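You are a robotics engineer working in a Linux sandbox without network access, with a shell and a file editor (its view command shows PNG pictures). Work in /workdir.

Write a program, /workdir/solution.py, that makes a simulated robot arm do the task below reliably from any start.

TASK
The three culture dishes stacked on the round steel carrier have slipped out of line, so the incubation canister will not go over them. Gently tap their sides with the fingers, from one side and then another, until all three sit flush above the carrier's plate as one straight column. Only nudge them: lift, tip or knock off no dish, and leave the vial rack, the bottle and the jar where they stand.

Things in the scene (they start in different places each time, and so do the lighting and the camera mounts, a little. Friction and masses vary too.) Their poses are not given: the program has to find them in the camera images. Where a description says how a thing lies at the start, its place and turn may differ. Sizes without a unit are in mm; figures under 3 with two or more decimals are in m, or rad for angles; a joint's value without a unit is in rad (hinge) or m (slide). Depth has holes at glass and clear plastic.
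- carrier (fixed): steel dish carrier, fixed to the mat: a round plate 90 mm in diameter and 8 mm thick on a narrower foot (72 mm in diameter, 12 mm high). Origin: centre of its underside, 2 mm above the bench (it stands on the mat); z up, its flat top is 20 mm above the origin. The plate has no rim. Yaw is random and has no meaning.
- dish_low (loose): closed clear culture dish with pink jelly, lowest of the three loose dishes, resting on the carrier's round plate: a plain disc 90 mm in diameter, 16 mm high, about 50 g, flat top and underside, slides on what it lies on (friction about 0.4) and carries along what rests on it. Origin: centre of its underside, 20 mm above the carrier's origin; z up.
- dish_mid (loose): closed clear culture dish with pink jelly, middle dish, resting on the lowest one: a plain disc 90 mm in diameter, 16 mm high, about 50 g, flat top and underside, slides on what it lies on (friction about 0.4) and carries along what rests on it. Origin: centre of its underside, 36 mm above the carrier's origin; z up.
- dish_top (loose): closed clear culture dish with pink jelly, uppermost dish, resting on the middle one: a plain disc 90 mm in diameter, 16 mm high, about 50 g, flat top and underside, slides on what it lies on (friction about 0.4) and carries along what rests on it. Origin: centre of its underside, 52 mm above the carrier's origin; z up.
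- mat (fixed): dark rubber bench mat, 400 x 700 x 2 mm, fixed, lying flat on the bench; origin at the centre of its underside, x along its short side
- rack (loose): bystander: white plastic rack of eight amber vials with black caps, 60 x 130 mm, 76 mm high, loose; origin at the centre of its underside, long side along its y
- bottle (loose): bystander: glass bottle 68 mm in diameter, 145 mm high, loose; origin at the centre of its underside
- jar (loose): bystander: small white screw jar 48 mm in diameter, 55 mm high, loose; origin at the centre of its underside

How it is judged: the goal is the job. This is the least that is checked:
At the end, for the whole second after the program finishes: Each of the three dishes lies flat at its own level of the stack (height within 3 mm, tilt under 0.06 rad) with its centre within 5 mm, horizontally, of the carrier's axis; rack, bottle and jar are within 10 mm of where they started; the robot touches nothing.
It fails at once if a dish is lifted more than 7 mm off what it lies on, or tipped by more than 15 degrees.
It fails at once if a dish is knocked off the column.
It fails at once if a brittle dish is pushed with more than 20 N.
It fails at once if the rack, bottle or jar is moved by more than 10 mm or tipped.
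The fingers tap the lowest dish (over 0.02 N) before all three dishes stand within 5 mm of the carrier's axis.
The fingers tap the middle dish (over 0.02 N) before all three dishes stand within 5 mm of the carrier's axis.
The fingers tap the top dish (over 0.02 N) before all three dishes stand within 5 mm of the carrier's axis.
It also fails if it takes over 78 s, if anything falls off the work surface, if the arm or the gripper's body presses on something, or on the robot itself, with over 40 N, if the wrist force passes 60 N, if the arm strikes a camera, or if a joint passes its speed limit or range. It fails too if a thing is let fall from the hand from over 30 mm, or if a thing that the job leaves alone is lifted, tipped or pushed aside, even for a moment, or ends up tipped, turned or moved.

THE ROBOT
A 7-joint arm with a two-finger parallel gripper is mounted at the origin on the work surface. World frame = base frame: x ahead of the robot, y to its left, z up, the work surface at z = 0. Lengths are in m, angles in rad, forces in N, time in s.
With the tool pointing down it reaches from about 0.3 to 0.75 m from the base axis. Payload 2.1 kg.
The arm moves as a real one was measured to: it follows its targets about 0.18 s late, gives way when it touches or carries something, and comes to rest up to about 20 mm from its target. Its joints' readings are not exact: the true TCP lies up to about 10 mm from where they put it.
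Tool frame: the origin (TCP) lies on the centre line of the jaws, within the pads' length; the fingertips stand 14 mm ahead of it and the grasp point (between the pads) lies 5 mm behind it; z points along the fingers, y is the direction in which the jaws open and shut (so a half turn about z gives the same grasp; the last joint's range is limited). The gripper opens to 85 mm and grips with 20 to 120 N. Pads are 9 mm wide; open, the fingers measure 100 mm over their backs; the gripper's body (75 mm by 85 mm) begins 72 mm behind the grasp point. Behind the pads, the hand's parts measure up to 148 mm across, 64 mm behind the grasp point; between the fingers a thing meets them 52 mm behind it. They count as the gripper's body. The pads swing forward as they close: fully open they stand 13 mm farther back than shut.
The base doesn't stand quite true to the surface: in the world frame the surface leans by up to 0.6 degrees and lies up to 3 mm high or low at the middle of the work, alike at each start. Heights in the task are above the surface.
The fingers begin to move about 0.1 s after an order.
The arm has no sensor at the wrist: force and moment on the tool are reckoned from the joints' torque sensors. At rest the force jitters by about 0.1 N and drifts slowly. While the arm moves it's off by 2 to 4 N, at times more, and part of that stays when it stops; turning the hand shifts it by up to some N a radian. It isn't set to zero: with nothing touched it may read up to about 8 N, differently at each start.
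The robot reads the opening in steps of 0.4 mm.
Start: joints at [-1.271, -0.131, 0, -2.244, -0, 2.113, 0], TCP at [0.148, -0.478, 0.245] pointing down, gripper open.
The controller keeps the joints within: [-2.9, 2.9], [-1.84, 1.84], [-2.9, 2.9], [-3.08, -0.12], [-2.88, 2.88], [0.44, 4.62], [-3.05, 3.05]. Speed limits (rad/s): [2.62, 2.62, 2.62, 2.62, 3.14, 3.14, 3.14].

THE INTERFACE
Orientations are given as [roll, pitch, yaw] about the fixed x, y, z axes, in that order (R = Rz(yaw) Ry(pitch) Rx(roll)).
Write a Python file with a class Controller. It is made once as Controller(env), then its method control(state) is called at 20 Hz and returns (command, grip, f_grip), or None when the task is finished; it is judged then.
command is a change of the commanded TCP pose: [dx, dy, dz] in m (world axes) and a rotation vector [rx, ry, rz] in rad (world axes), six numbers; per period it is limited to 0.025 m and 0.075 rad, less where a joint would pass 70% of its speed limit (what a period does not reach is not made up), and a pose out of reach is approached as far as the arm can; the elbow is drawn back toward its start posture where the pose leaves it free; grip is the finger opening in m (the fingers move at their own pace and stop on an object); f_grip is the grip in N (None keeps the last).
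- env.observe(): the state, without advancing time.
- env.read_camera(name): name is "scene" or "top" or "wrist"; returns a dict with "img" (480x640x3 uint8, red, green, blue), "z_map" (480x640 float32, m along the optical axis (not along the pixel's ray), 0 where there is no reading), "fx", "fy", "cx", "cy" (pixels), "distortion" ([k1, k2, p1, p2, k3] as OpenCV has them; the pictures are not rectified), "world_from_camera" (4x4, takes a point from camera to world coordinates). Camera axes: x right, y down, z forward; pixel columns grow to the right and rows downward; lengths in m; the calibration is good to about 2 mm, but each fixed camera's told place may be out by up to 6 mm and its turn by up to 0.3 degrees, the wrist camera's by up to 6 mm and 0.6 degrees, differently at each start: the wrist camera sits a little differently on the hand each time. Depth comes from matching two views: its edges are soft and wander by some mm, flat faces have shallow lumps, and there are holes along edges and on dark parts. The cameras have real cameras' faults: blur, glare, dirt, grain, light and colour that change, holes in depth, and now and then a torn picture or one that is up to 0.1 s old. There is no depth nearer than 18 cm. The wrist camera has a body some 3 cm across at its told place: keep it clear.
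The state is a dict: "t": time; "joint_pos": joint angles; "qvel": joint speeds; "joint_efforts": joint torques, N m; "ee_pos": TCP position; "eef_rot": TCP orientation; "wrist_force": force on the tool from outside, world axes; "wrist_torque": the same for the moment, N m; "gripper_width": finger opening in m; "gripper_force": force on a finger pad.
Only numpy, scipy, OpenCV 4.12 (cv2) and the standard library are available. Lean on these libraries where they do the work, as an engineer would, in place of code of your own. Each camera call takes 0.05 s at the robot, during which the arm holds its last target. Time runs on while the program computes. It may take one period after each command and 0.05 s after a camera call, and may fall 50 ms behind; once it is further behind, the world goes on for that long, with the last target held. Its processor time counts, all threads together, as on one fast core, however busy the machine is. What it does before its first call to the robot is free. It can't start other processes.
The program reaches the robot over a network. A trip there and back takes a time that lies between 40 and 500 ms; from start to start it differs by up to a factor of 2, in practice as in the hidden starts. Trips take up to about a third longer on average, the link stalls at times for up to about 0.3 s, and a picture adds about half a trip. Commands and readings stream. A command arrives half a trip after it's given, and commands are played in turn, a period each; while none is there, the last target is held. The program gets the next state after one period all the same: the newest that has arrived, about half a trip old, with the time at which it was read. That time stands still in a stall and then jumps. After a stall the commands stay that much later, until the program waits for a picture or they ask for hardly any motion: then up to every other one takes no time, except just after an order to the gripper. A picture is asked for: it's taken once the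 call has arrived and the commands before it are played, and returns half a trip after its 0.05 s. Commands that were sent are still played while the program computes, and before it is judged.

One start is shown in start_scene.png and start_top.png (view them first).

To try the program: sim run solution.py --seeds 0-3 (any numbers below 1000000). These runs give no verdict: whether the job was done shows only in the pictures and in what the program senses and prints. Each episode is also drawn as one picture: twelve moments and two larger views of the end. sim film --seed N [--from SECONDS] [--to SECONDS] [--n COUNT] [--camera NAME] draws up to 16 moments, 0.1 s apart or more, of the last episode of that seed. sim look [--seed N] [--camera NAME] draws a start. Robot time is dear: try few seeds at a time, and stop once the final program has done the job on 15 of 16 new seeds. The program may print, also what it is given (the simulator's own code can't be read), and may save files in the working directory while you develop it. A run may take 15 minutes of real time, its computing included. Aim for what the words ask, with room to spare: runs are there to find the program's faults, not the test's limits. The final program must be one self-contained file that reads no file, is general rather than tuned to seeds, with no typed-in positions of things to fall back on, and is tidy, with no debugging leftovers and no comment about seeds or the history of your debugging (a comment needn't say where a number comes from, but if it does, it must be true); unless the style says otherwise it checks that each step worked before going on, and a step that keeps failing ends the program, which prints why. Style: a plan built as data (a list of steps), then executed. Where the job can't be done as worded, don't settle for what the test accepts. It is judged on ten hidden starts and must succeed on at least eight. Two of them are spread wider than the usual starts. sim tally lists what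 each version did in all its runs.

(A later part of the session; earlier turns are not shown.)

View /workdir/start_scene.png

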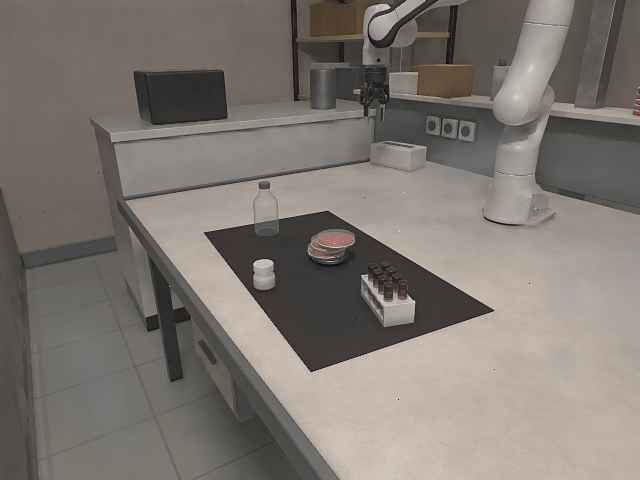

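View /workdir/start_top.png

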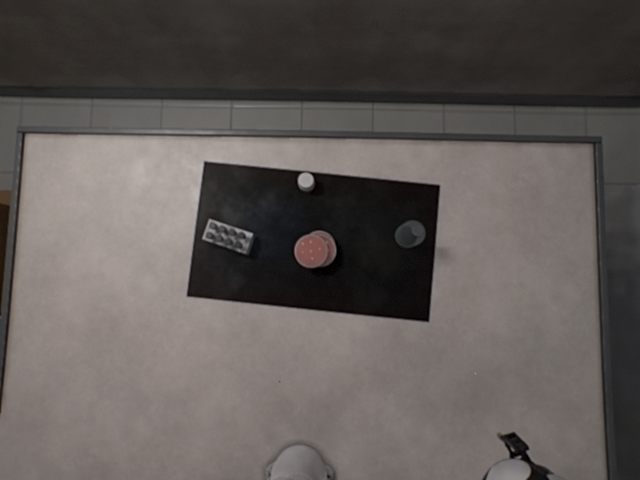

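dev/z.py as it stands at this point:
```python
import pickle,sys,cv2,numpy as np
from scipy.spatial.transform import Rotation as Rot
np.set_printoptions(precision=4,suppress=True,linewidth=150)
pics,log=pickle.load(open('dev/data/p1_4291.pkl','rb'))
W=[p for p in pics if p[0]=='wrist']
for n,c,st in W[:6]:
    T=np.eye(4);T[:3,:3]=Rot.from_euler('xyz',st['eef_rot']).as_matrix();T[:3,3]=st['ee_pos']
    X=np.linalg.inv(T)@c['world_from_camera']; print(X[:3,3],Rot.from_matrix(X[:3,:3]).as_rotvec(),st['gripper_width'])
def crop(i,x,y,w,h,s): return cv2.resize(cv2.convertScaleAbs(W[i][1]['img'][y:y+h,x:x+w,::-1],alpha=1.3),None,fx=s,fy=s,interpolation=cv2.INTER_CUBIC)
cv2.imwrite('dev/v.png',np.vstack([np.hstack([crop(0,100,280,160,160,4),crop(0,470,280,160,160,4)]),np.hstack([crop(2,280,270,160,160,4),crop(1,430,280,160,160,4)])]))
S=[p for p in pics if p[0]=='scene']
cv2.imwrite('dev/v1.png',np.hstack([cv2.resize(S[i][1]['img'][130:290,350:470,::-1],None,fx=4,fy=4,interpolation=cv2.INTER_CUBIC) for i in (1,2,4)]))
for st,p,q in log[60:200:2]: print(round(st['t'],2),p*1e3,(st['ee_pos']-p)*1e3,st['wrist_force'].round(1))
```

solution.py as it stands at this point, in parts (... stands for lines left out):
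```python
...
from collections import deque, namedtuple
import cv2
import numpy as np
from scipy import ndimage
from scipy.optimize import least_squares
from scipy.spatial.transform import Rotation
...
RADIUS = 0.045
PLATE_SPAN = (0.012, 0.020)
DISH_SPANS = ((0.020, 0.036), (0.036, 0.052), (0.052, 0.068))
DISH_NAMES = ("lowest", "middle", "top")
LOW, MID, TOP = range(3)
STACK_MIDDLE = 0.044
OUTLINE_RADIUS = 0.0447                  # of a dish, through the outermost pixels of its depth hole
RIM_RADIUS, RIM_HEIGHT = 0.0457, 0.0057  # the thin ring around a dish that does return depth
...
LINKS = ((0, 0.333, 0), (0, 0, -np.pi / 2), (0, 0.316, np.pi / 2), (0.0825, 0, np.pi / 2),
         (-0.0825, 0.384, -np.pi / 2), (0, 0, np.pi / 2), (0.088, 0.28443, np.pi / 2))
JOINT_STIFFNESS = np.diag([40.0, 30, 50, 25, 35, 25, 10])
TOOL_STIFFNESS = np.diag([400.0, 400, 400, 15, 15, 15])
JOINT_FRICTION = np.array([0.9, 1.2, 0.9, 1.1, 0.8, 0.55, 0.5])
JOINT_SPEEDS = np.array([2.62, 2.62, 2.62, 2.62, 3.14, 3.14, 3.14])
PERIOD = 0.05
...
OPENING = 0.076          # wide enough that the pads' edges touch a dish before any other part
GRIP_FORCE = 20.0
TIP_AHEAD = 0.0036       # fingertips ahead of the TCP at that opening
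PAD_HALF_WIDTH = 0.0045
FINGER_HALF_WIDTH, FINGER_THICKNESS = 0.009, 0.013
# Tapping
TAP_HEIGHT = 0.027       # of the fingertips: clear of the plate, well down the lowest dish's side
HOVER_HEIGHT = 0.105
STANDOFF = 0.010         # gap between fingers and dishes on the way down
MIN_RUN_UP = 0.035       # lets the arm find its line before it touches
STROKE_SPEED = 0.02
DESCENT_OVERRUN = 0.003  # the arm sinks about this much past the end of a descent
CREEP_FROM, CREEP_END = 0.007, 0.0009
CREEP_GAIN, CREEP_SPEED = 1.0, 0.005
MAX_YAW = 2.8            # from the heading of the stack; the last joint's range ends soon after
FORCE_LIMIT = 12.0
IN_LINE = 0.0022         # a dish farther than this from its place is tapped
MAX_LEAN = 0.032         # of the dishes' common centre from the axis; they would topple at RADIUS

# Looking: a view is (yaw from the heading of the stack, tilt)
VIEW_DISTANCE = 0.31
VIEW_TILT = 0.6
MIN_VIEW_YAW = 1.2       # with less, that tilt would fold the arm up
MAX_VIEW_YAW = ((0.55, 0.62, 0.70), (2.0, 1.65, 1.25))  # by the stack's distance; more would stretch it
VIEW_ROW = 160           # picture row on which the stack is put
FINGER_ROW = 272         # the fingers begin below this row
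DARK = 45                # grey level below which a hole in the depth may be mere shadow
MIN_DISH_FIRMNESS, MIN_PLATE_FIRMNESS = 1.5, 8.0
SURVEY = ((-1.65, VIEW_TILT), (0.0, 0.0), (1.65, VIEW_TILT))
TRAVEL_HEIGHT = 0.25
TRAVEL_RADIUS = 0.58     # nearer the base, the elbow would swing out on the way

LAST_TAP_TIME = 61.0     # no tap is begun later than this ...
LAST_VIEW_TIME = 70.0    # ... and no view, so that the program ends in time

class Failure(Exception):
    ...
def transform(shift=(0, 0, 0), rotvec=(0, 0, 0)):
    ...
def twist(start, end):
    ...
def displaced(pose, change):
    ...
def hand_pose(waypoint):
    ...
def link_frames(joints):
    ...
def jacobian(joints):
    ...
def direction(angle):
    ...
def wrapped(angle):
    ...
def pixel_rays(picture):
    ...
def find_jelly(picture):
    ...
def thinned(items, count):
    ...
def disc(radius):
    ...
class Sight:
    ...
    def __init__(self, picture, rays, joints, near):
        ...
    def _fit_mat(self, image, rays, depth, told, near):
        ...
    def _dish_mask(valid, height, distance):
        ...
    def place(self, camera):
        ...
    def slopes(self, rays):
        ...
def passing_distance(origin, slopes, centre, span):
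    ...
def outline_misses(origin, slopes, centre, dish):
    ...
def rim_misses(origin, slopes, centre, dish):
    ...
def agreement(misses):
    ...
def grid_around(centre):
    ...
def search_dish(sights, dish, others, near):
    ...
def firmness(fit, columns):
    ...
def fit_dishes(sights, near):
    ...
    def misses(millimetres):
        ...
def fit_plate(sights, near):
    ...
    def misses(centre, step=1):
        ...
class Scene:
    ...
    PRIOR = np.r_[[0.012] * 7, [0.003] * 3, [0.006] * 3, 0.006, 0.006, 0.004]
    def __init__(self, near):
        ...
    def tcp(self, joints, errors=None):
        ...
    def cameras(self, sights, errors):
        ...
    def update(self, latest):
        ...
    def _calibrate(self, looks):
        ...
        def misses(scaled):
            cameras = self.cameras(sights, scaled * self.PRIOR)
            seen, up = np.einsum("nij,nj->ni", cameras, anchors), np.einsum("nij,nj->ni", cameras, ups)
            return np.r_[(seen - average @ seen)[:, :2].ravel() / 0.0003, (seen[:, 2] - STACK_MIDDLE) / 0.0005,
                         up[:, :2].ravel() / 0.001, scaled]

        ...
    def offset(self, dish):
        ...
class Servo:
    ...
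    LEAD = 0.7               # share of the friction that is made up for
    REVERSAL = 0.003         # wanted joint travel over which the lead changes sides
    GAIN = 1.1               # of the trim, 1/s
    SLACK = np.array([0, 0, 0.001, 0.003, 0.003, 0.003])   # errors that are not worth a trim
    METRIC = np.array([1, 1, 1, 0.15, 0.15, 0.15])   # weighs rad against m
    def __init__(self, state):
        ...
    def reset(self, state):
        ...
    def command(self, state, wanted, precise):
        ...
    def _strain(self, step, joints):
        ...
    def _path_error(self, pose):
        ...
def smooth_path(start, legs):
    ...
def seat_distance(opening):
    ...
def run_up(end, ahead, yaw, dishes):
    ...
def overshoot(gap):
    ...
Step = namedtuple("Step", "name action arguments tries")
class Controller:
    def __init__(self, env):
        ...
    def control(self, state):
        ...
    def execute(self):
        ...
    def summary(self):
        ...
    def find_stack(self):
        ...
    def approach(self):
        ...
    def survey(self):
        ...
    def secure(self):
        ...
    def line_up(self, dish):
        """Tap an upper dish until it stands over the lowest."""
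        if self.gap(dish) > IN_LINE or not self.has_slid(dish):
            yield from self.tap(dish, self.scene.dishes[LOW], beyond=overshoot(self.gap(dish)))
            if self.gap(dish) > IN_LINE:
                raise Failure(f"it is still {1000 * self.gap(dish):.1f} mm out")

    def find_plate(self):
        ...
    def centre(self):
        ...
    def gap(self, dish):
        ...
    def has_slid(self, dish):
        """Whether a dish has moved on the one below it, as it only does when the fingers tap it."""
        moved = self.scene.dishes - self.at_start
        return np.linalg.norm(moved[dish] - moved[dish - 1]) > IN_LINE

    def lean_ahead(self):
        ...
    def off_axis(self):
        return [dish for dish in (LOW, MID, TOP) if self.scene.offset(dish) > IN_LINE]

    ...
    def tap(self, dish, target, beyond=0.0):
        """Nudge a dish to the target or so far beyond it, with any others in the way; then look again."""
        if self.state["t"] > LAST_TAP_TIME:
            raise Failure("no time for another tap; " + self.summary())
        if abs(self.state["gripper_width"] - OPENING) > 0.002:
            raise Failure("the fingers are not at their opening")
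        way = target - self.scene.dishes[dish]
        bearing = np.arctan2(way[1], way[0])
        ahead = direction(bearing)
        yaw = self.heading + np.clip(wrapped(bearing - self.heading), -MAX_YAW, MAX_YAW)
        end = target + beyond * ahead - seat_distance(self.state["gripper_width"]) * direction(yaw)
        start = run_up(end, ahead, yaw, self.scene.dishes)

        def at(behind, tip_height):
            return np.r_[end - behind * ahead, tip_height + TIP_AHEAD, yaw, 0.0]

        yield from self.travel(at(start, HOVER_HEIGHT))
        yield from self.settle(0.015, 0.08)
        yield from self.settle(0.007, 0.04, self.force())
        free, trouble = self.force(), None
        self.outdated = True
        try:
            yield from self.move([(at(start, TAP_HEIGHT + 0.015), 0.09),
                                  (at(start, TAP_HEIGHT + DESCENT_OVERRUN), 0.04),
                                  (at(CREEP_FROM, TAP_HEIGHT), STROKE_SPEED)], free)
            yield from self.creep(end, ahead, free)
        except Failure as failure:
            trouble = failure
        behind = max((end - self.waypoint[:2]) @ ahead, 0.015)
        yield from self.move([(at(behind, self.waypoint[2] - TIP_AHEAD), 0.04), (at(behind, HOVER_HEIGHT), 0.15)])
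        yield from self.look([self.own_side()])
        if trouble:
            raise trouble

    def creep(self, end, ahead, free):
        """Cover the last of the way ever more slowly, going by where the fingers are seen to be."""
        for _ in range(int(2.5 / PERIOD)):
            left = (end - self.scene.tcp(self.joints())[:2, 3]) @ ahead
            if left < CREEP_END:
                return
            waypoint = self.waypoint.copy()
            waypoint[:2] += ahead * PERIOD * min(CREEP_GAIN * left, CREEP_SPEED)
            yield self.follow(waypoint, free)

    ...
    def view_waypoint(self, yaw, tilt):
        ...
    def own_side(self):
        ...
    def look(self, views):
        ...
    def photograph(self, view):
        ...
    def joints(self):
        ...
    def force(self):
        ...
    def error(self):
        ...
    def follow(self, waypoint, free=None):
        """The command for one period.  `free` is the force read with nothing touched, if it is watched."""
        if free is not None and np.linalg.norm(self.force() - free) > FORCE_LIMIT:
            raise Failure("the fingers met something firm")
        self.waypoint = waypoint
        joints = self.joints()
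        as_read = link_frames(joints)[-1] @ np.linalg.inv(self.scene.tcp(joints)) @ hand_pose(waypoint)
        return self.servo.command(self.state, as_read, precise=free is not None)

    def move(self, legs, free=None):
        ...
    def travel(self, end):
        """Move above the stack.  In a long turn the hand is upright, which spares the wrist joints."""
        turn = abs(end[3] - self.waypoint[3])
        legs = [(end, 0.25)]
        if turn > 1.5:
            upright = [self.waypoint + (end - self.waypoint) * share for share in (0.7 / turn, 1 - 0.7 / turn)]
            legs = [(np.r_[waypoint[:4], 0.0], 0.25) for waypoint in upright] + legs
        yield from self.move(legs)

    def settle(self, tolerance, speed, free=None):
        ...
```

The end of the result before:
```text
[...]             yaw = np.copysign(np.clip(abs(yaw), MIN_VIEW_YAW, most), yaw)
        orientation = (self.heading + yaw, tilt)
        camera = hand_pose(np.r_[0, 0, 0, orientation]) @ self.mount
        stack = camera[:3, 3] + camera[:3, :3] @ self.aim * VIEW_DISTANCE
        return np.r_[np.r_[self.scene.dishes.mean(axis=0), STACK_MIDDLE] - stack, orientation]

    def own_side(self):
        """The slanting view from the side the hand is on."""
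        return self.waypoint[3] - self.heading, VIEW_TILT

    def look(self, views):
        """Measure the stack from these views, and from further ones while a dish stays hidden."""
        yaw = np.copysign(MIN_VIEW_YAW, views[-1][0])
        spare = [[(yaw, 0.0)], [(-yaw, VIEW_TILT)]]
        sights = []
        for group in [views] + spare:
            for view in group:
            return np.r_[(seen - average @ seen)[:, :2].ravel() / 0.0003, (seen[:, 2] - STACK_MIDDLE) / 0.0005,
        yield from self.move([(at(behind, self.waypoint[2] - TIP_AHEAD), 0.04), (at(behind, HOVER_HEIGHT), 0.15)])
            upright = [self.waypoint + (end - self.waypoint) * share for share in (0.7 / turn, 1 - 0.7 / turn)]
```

```bash
cd /workdir; python3 - <<'E'
import pickle,numpy as np
np.set_printoptions(precision=2,suppress=True,linewidth=200)
for f in ('r_509_91','r_607_31','r_536_-15'):
    pics,log,pl=pickle.load(open('dev/data/%s.pkl'%f,'rb'))
    g=np.array([[l[0]['t'],l[0]['gripper_force'],l[2][2,3],l[0]['gripper_width']] for l in log]);low=g[:,2]<.04
    from scipy import ndimage
    lab,n=ndimage.label(low);print(f,'free max',g[~low,1].max())
    for k in range(1,n+1): print(g[lab==k][0,0],g[lab==k][::4,1])
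E
```

```text
r_509_91 free max 0.0
16.9417 [0.   0.   0.   0.   0.   0.03 0.04 0.04 0.11 0.14 0.14 0.13 0.11 0.11 0.11 0.11 0.14 0.14 0.14 0.14 0.13 0.13 0.13 0.   0.   0.  ]
28.1583 [0.   0.   0.   0.   0.   0.03 0.08 0.11 0.13 0.15 0.16 0.16 0.16 0.24 0.2  0.19 0.21 0.2  0.2  0.2  0.2  0.16 0.   0.  ]
40.7417 [0.   0.   0.   0.   0.   0.   0.15 0.16 0.21 0.26 0.31 0.33 0.34 0.35 0.36 0.36 0.35 0.34 0.33 0.06 0.   0.  ]
r_607_31 free max 0.0
13.5917 [0.   0.   0.   0.   0.02 0.17 0.19 0.23 0.25 0.27 0.28 0.28 0.29 0.29 0.39 0.38 0.39 0.4  0.41 0.42 0.42 0.43 0.44 0.44 0.44 0.44 0.43 0.01 0.22 0.  ]
31.1 [0.   0.   0.   0.   0.   0.   0.   0.   0.   0.08 0.11 0.13 0.14 0.13 0.14 0.14 0.14 0.14 0.23 0.22 0.22 0.23 0.23 0.22 0.19 0.   0.   0.  ]
62.3167 [0.   0.   0.   0.   0.   0.   0.   0.11 0.17 0.19 0.2  0.22 0.22 0.23 0.24 0.25 0.24 0.25 0.25 0.16 0.   0.   0.  ]
r_536_-15 free max 0.0
13.1 [0.   0.   0.   0.   0.06 0.06 0.06 0.1  0.11 0.13 0.15 0.18 0.18 0.23 0.22 0.23 0.23 0.23 0.22 0.22 0.19 0.   0.   0.  ]
24.2167 [0.   0.   0.   0.   0.   0.   0.   0.   0.   0.06 0.08 0.09 0.12 0.14 0.16 0.17 0.16 0.16 0.16 0.16 0.23 0.23 0.23 0.23 0.22 0.21 0.13 0.   0.  ]
36.7333 [0.   0.   0.   0.   0.   0.   0.17 0.19 0.22 0.21 0.24 0.23 0.23 0.23 0.23 0.23 0.21 0.21 0.19 0.17 0.15 0.14 0.12 0.08 0.   0.  ]
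```

```bash
cd /workdir; python3 - <<'E'
s=open('solution.py').read()
def rep(a,b):
    global s
    assert s.count(a)==1,(s.count(a),a); s=s.replace(a,b)
rep("FORCE_LIMIT = 12.0\n","WRIST_LIMIT, PAD_LIMIT = 12.0, 5.0   # N; sliding all three dishes takes less than 1\n")
rep("IN_LINE = 0.0022         # a dish farther than this from its place is tapped\n","LINED_UP = 0.003         # an upper dish farther than this from the lowest is tapped\nCENTRED = 0.0022         # and at the end, any dish farther than this from the axis\n")
rep("if self.gap(dish) > IN_LINE or","if self.gap(dish) > LINED_UP or")
rep("            if self.gap(dish) > IN_LINE:","            if self.gap(dish) > LINED_UP:")
rep("moved[dish - 1]) > IN_LINE","moved[dish - 1]) > LINED_UP")
rep("self.scene.offset(dish) > IN_LINE","self.scene.offset(dish) > CENTRED")
rep('''        if free is not None and np.linalg.norm(self.force() - free) > FORCE_LIMIT:
            raise Failure("the fingers met something firm")
''','''        if free is not None:
            if np.linalg.norm(self.force() - free) > WRIST_LIMIT or self.state["gripper_force"] > PAD_LIMIT:
                raise Failure("the fingers met something firm")
''')
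rep('''"""The command for one period.  `free` is the force read with nothing touched, if it is watched."""''',
'''"""The command for one period.

        Near the dishes, `free` gives the wrist force with nothing touched: the forces are then
        watched and the motion is trimmed.
        """''')
rep("going by where the fingers are seen to be","going by where the joints put the fingers")
rep('''            return np.r_[(seen - average @ seen)[:, :2].ravel() / 0.0003, (seen[:, 2] - STACK_MIDDLE) / 0.0005,
                         up[:, :2].ravel() / 0.001, scaled]''','''            return np.r_[(seen - average @ seen)[:, :2].ravel() / 0.0003,
                         (seen[:, 2] - STACK_MIDDLE) / 0.0005, up[:, :2].ravel() / 0.001, scaled]''')
rep('''TIP_AHEAD), 0.04), (at(behind, HOVER_HEIGHT), 0.15)])''','''TIP_AHEAD), 0.04),
                              (at(behind, HOVER_HEIGHT), 0.15)])''')
rep('''            upright = [self.waypoint + (end - self.waypoint) * share for share in (0.7 / turn, 1 - 0.7 / turn)]
''','''            lead = (end - self.waypoint) * 0.7 / turn
            upright = (self.waypoint + lead, end - lead)
''')
rep("CREEP_FROM, CREEP_END = 0.007, 0.0009\nCREEP_GAIN, CREEP_SPEED = 1.0, 0.005\n","CREEP_FROM, CREEP_END = 0.007, 0.0009   # short of a tap's end; the lagging arm covers the rest\nCREEP_GAIN, CREEP_SPEED = 1.0, 0.005    # 1/s, m/s\n")
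rep("MIN_PLATE_FIRMNESS = 1.5, 8.0\n","MIN_PLATE_FIRMNESS = 1.5, 8.0   # see firmness()\n")
open('solution.py','w').write(s)
E
awk 'length>110' solution.py; grep -n "IN_LINE\|FORCE_LIMIT" solution.py; sim run solution.py --seeds 100-107
```

```text
seed 100: ran (46.95 s, 0.63 s of it while the program computed)
  peaks (forces smoothed over 0.04 s; joint_speed as a share of its limit): {'wrist_N': 2.18, 'joint_speed': 0.61}
  printed:
    Done after 45.1 s: from the axis: lowest 2.0 mm, middle 0.7 mm, top 1.9 mm
seed 101: ran (45.43 s, 0.65 s of it while the program computed)
  peaks (forces smoothed over 0.04 s; joint_speed as a share of its limit): {'wrist_N': 2.13, 'joint_speed': 0.62}
  printed:
    Done after 43.8 s: from the axis: lowest 0.3 mm, middle 0.3 mm, top 0.6 mm
seed 102: ran (66.94 s, 0.87 s of it while the program computed)
  peaks (forces smoothed over 0.04 s; joint_speed as a share of its limit): {'wrist_N': 2.04, 'joint_speed': 0.62}
  printed:
    centre the column over the plate, try 1 of 4: not yet in line; from the axis: lowest 1.5 mm, middle 4.0 mm, top 1.8 mm
    centre the column over the plate, try 2 of 4: not yet in line; from the axis: lowest 1.6 mm, middle 1.1 mm, top 4.0 mm
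    Done after 65.3 s: from the axis: lowest 0.5 mm, middle 0.7 mm, top 0.9 mm
seed 103: ran (44.28 s, 0.7 s of it while the program computed)
  peaks (forces smoothed over 0.04 s; joint_speed as a share of its limit): {'wrist_N': 2.43, 'joint_speed': 0.62}
  printed:
    Done after 42.6 s: from the axis: lowest 0.8 mm, middle 0.8 mm, top 2.0 mm
seed 104: ran (45.17 s, 0.65 s of it while the program computed)
  peaks (forces smoothed over 0.04 s; joint_speed as a share of its limit): {'wrist_N': 2.02, 'joint_speed': 0.61}
  printed:
    Done after 43.5 s: from the axis: lowest 0.8 mm, middle 0.9 mm, top 0.7 mm
seed 105: ran (60.34 s, 0.75 s of it while the program computed)
  peaks (forces smoothed over 0.04 s; joint_speed as a share of its limit): {'wrist_N': 2.12, 'joint_speed': 0.62}
  printed:
    centre the column over the plate, try 1 of 4: not yet in line; from the axis: lowest 1.6 mm, middle 3.4 mm, top 1.4 mm
    Done after 58.7 s: from the axis: lowest 1.1 mm, middle 1.1 mm, top 1.4 mm
seed 106: ran (44.32 s, 0.62 s of it while the program computed)
  peaks (forces smoothed over 0.04 s; joint_speed as a share of its limit): {'wrist_N': 2.18, 'joint_speed': 0.61}
  printed:
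    Done after 42.4 s: from the axis: lowest 0.4 mm, middle 0.5 mm, top 1.7 mm
seed 107: ran (45.43 s, 0.72 s of it while the program computed)
  peaks (forces smoothed over 0.04 s; joint_speed as a share of its limit): {'wrist_N': 3.32, 'joint_speed': 0.62}
  printed:
    Done after 43.6 s: from the axis: lowest 1.0 mm, middle 1.4 mm, top 2.0 mm
seed 100 drawn, picture: /workdir/pics/film_27_100.png
seed 101 drawn, picture: /workdir/pics/film_27_101.png
seed 102 drawn, picture: /workdir/pics/film_27_102.png
seed 103 drawn, picture: /workdir/pics/film_27_103.png
seed 104 drawn, picture: /workdir/pics/film_27_104.png
seed 105 drawn, picture: /workdir/pics/film_27_105.png
seed 106 drawn, picture: /workdir/pics/film_27_106.png
seed 107 drawn, picture: /workdir/pics/film_27_107.png
8 run
```

```bash
cd /workdir; sim run solution.py --seeds 108-115; python3 - <<'E'
import cv2,glob,numpy as np
I=[cv2.imread(sorted(glob.glob('pics/film_*_%d.png'%s))[-1]) for s in range(100,116)]
W=[cv2.putText(i[690:980,120:480].copy(),str(100+k),(5,280),0,.7,(0,255,255),2) for k,i in enumerate(I)]
cv2.imwrite('dev/v.png',np.vstack([np.hstack(W[i:i+4]) for i in range(0,16,4)]))
# first and last scene frames side by side
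W=[np.hstack([i[70:200,70:290],i[520:650,970:1190]]) for i in I]
cv2.imwrite('dev/v1.png',cv2.resize(np.vstack([np.hstack(W[i:i+2]) for i in range(0,16,2)]),None,fx=1.6,fy=1.6,interpolation=cv2.INTER_CUBIC))
E
```

View /workdir/dev/v.png

View /workdir/dev/v1.png

```text
seed 108: ran (48.21 s, 0.62 s of it while the program computed)
  peaks (forces smoothed over 0.04 s; joint_speed as a share of its limit): {'wrist_N': 2.47, 'joint_speed': 0.62}
  printed:
    Done after 46.4 s: from the axis: lowest 1.5 mm, middle 1.8 mm, top 1.4 mm
seed 109: ran (60.36 s, 0.74 s of it while the program computed)
  peaks (forces smoothed over 0.04 s; joint_speed as a share of its limit): {'wrist_N': 2.1, 'joint_speed': 0.62}
  printed:
    centre the column over the plate, try 1 of 4: not yet in line; from the axis: lowest 1.8 mm, middle 2.4 mm, top 1.9 mm
    Done after 58.5 s: from the axis: lowest 0.9 mm, middle 0.8 mm, top 0.2 mm
seed 110: ran (47.02 s, 0.67 s of it while the program computed)
  peaks (forces smoothed over 0.04 s; joint_speed as a share of its limit): {'wrist_N': 2.22, 'joint_speed': 0.61}
  printed:
    Done after 45.2 s: from the axis: lowest 0.9 mm, middle 1.3 mm, top 0.6 mm
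seed 111: ran (57.36 s, 0.71 s of it while the program computed)
  peaks (forces smoothed over 0.04 s; joint_speed as a share of its limit): {'wrist_N': 2.11, 'joint_speed': 0.62}
  printed:
    centre the column over the plate, try 1 of 4: not yet in line; from the axis: lowest 1.4 mm, middle 2.3 mm, top 1.4 mm
    Done after 55.6 s: from the axis: lowest 0.5 mm, middle 0.9 mm, top 0.1 mm
seed 112: ran (56.88 s, 0.67 s of it while the program computed)
  peaks (forces smoothed over 0.04 s; joint_speed as a share of its limit): {'wrist_N': 1.93, 'joint_speed': 0.62}
  printed:
    centre the column over the plate, try 1 of 4: not yet in line; from the axis: lowest 1.8 mm, middle 2.3 mm, top 2.1 mm
    Done after 55.0 s: from the axis: lowest 1.1 mm, middle 0.9 mm, top 1.3 mm
seed 113: ran (44.86 s, 0.62 s of it while the program computed)
  peaks (forces smoothed over 0.04 s; joint_speed as a share of its limit): {'wrist_N': 2.65, 'joint_speed': 0.62}
  printed:
    Done after 43.3 s: from the axis: lowest 1.0 mm, middle 0.8 mm, top 0.7 mm
seed 114: ran (48.08 s, 0.62 s of it while the program computed)
  peaks (forces smoothed over 0.04 s; joint_speed as a share of its limit): {'wrist_N': 2.12, 'joint_speed': 0.62}
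  printed:
    Done after 46.4 s: from the axis: lowest 1.7 mm, middle 1.8 mm, top 1.3 mm
seed 115: ran (45.5 s, 0.62 s of it while the program computed)
  peaks (forces smoothed over 0.04 s; joint_speed as a share of its limit): {'wrist_N': 2.28, 'joint_speed': 0.61}
  printed:
    Done after 43.9 s: from the axis: lowest 1.3 mm, middle 1.1 mm, top 1.4 mm
seed 108 drawn, picture: /workdir/pics/film_35_108.png
seed 109 drawn, picture: /workdir/pics/film_35_109.png
seed 110 drawn, picture: /workdir/pics/film_35_110.png
seed 111 drawn, picture: /workdir/pics/film_35_111.png
seed 112 drawn, picture: /workdir/pics/film_35_112.png
seed 113 drawn, picture: /workdir/pics/film_35_113.png
seed 114 drawn, picture: /workdir/pics/film_35_114.png
seed 115 drawn, picture: /workdir/pics/film_35_115.png
8 run
```

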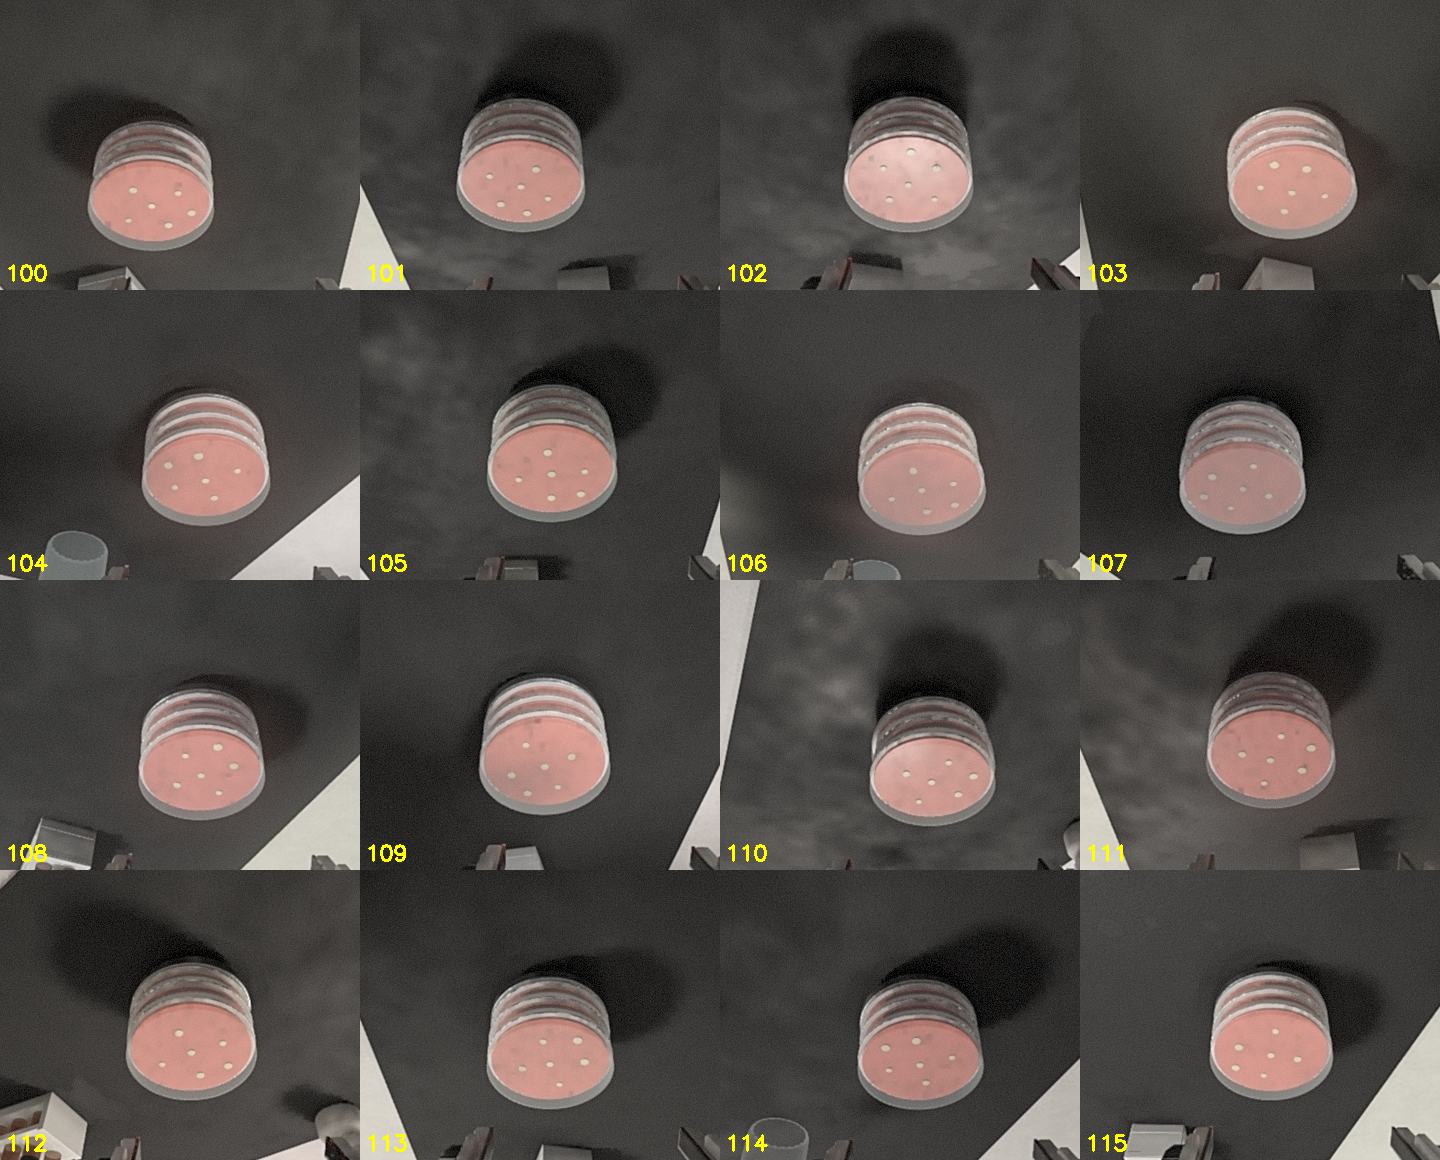

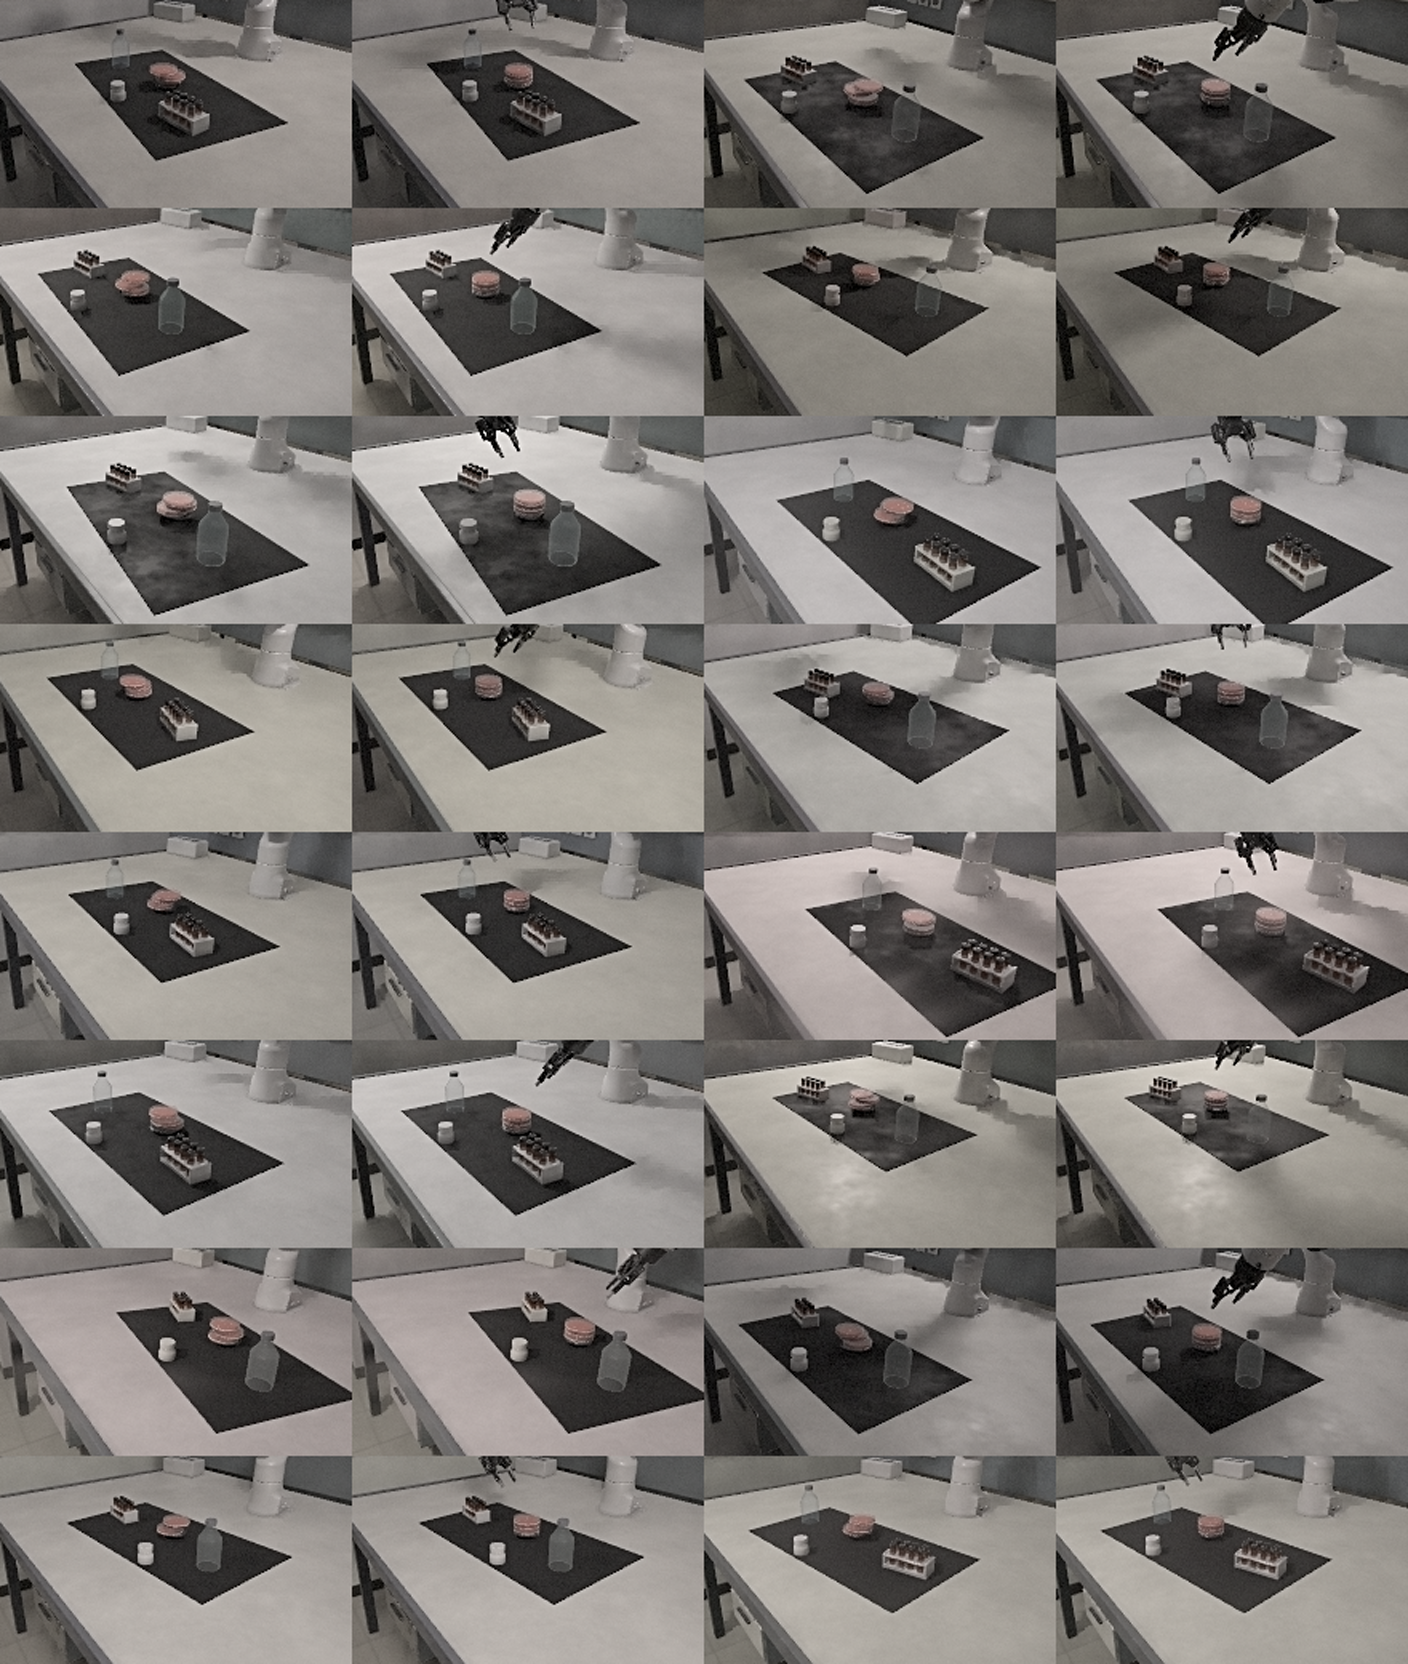

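```bash
cd /workdir; sim tally; grep -n -i "seed\|open(\|pickle\|debug\|todo" solution.py; wc -l solution.py; rm -rf __pycache__ dev/__pycache__
```

```text
version 1, dev/probe0.py: 1 runs, on seeds 1; peak wrist force 0 N, highest fall 0 mm, largest shift of a thing to be left alone 0 mm
version 2, dev/probe1.py: 1 runs, on seeds 1; peak wrist force 4 N, highest fall 0 mm, largest shift of a thing to be left alone 0 mm
version 3, dev/probe2.py: 3 runs, on seeds 2-4; peak wrist force 14 N, highest fall 0 mm, largest shift of a thing to be left alone 0 mm
version 4, dev/dbg.py: 1 runs, on seeds 1; peak wrist force 2 N, highest fall 0 mm, largest shift of a thing to be left alone 0 mm
version 5, dev/dbg.py: 1 runs, on seeds 1; peak wrist force 2 N, highest fall 0 mm, largest shift of a thing to be left alone 0 mm
version 6, dev/dbg.py: 4 runs, on seeds 2-5; peak wrist force 2 N, highest fall 0 mm, largest shift of a thing to be left alone 0 mm
version 7, dev/dbg.py: 4 runs, on seeds 6-9; peak wrist force 3 N, highest fall 0 mm, largest shift of a thing to be left alone 0 mm
version 8, dev/dbg.py: 1 runs, on seeds 9; peak wrist force 2 N, highest fall 0 mm, largest shift of a thing to be left alone 0 mm
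version 9, dev/dbg2.py: 1 runs, on seeds 7; peak wrist force 3 N, highest fall 0 mm, largest shift of a thing to be left alone 0 mm
version 10, dev/dbg2.py: 1 runs, on seeds 3; peak wrist force 2 N, highest fall 0 mm, largest shift of a thing to be left alone 0 mm
version 11, dev/dbg2.py: 1 runs, on seeds 4; peak wrist force 3 N, highest fall 0 mm, largest shift of a thing to be left alone 0 mm
version 12, solution.py as it stands: 16 runs, on seeds 100-115; peak wrist force 3 N, highest fall 0 mm, largest shift of a thing to be left alone 0 mm
770 solution.py
```

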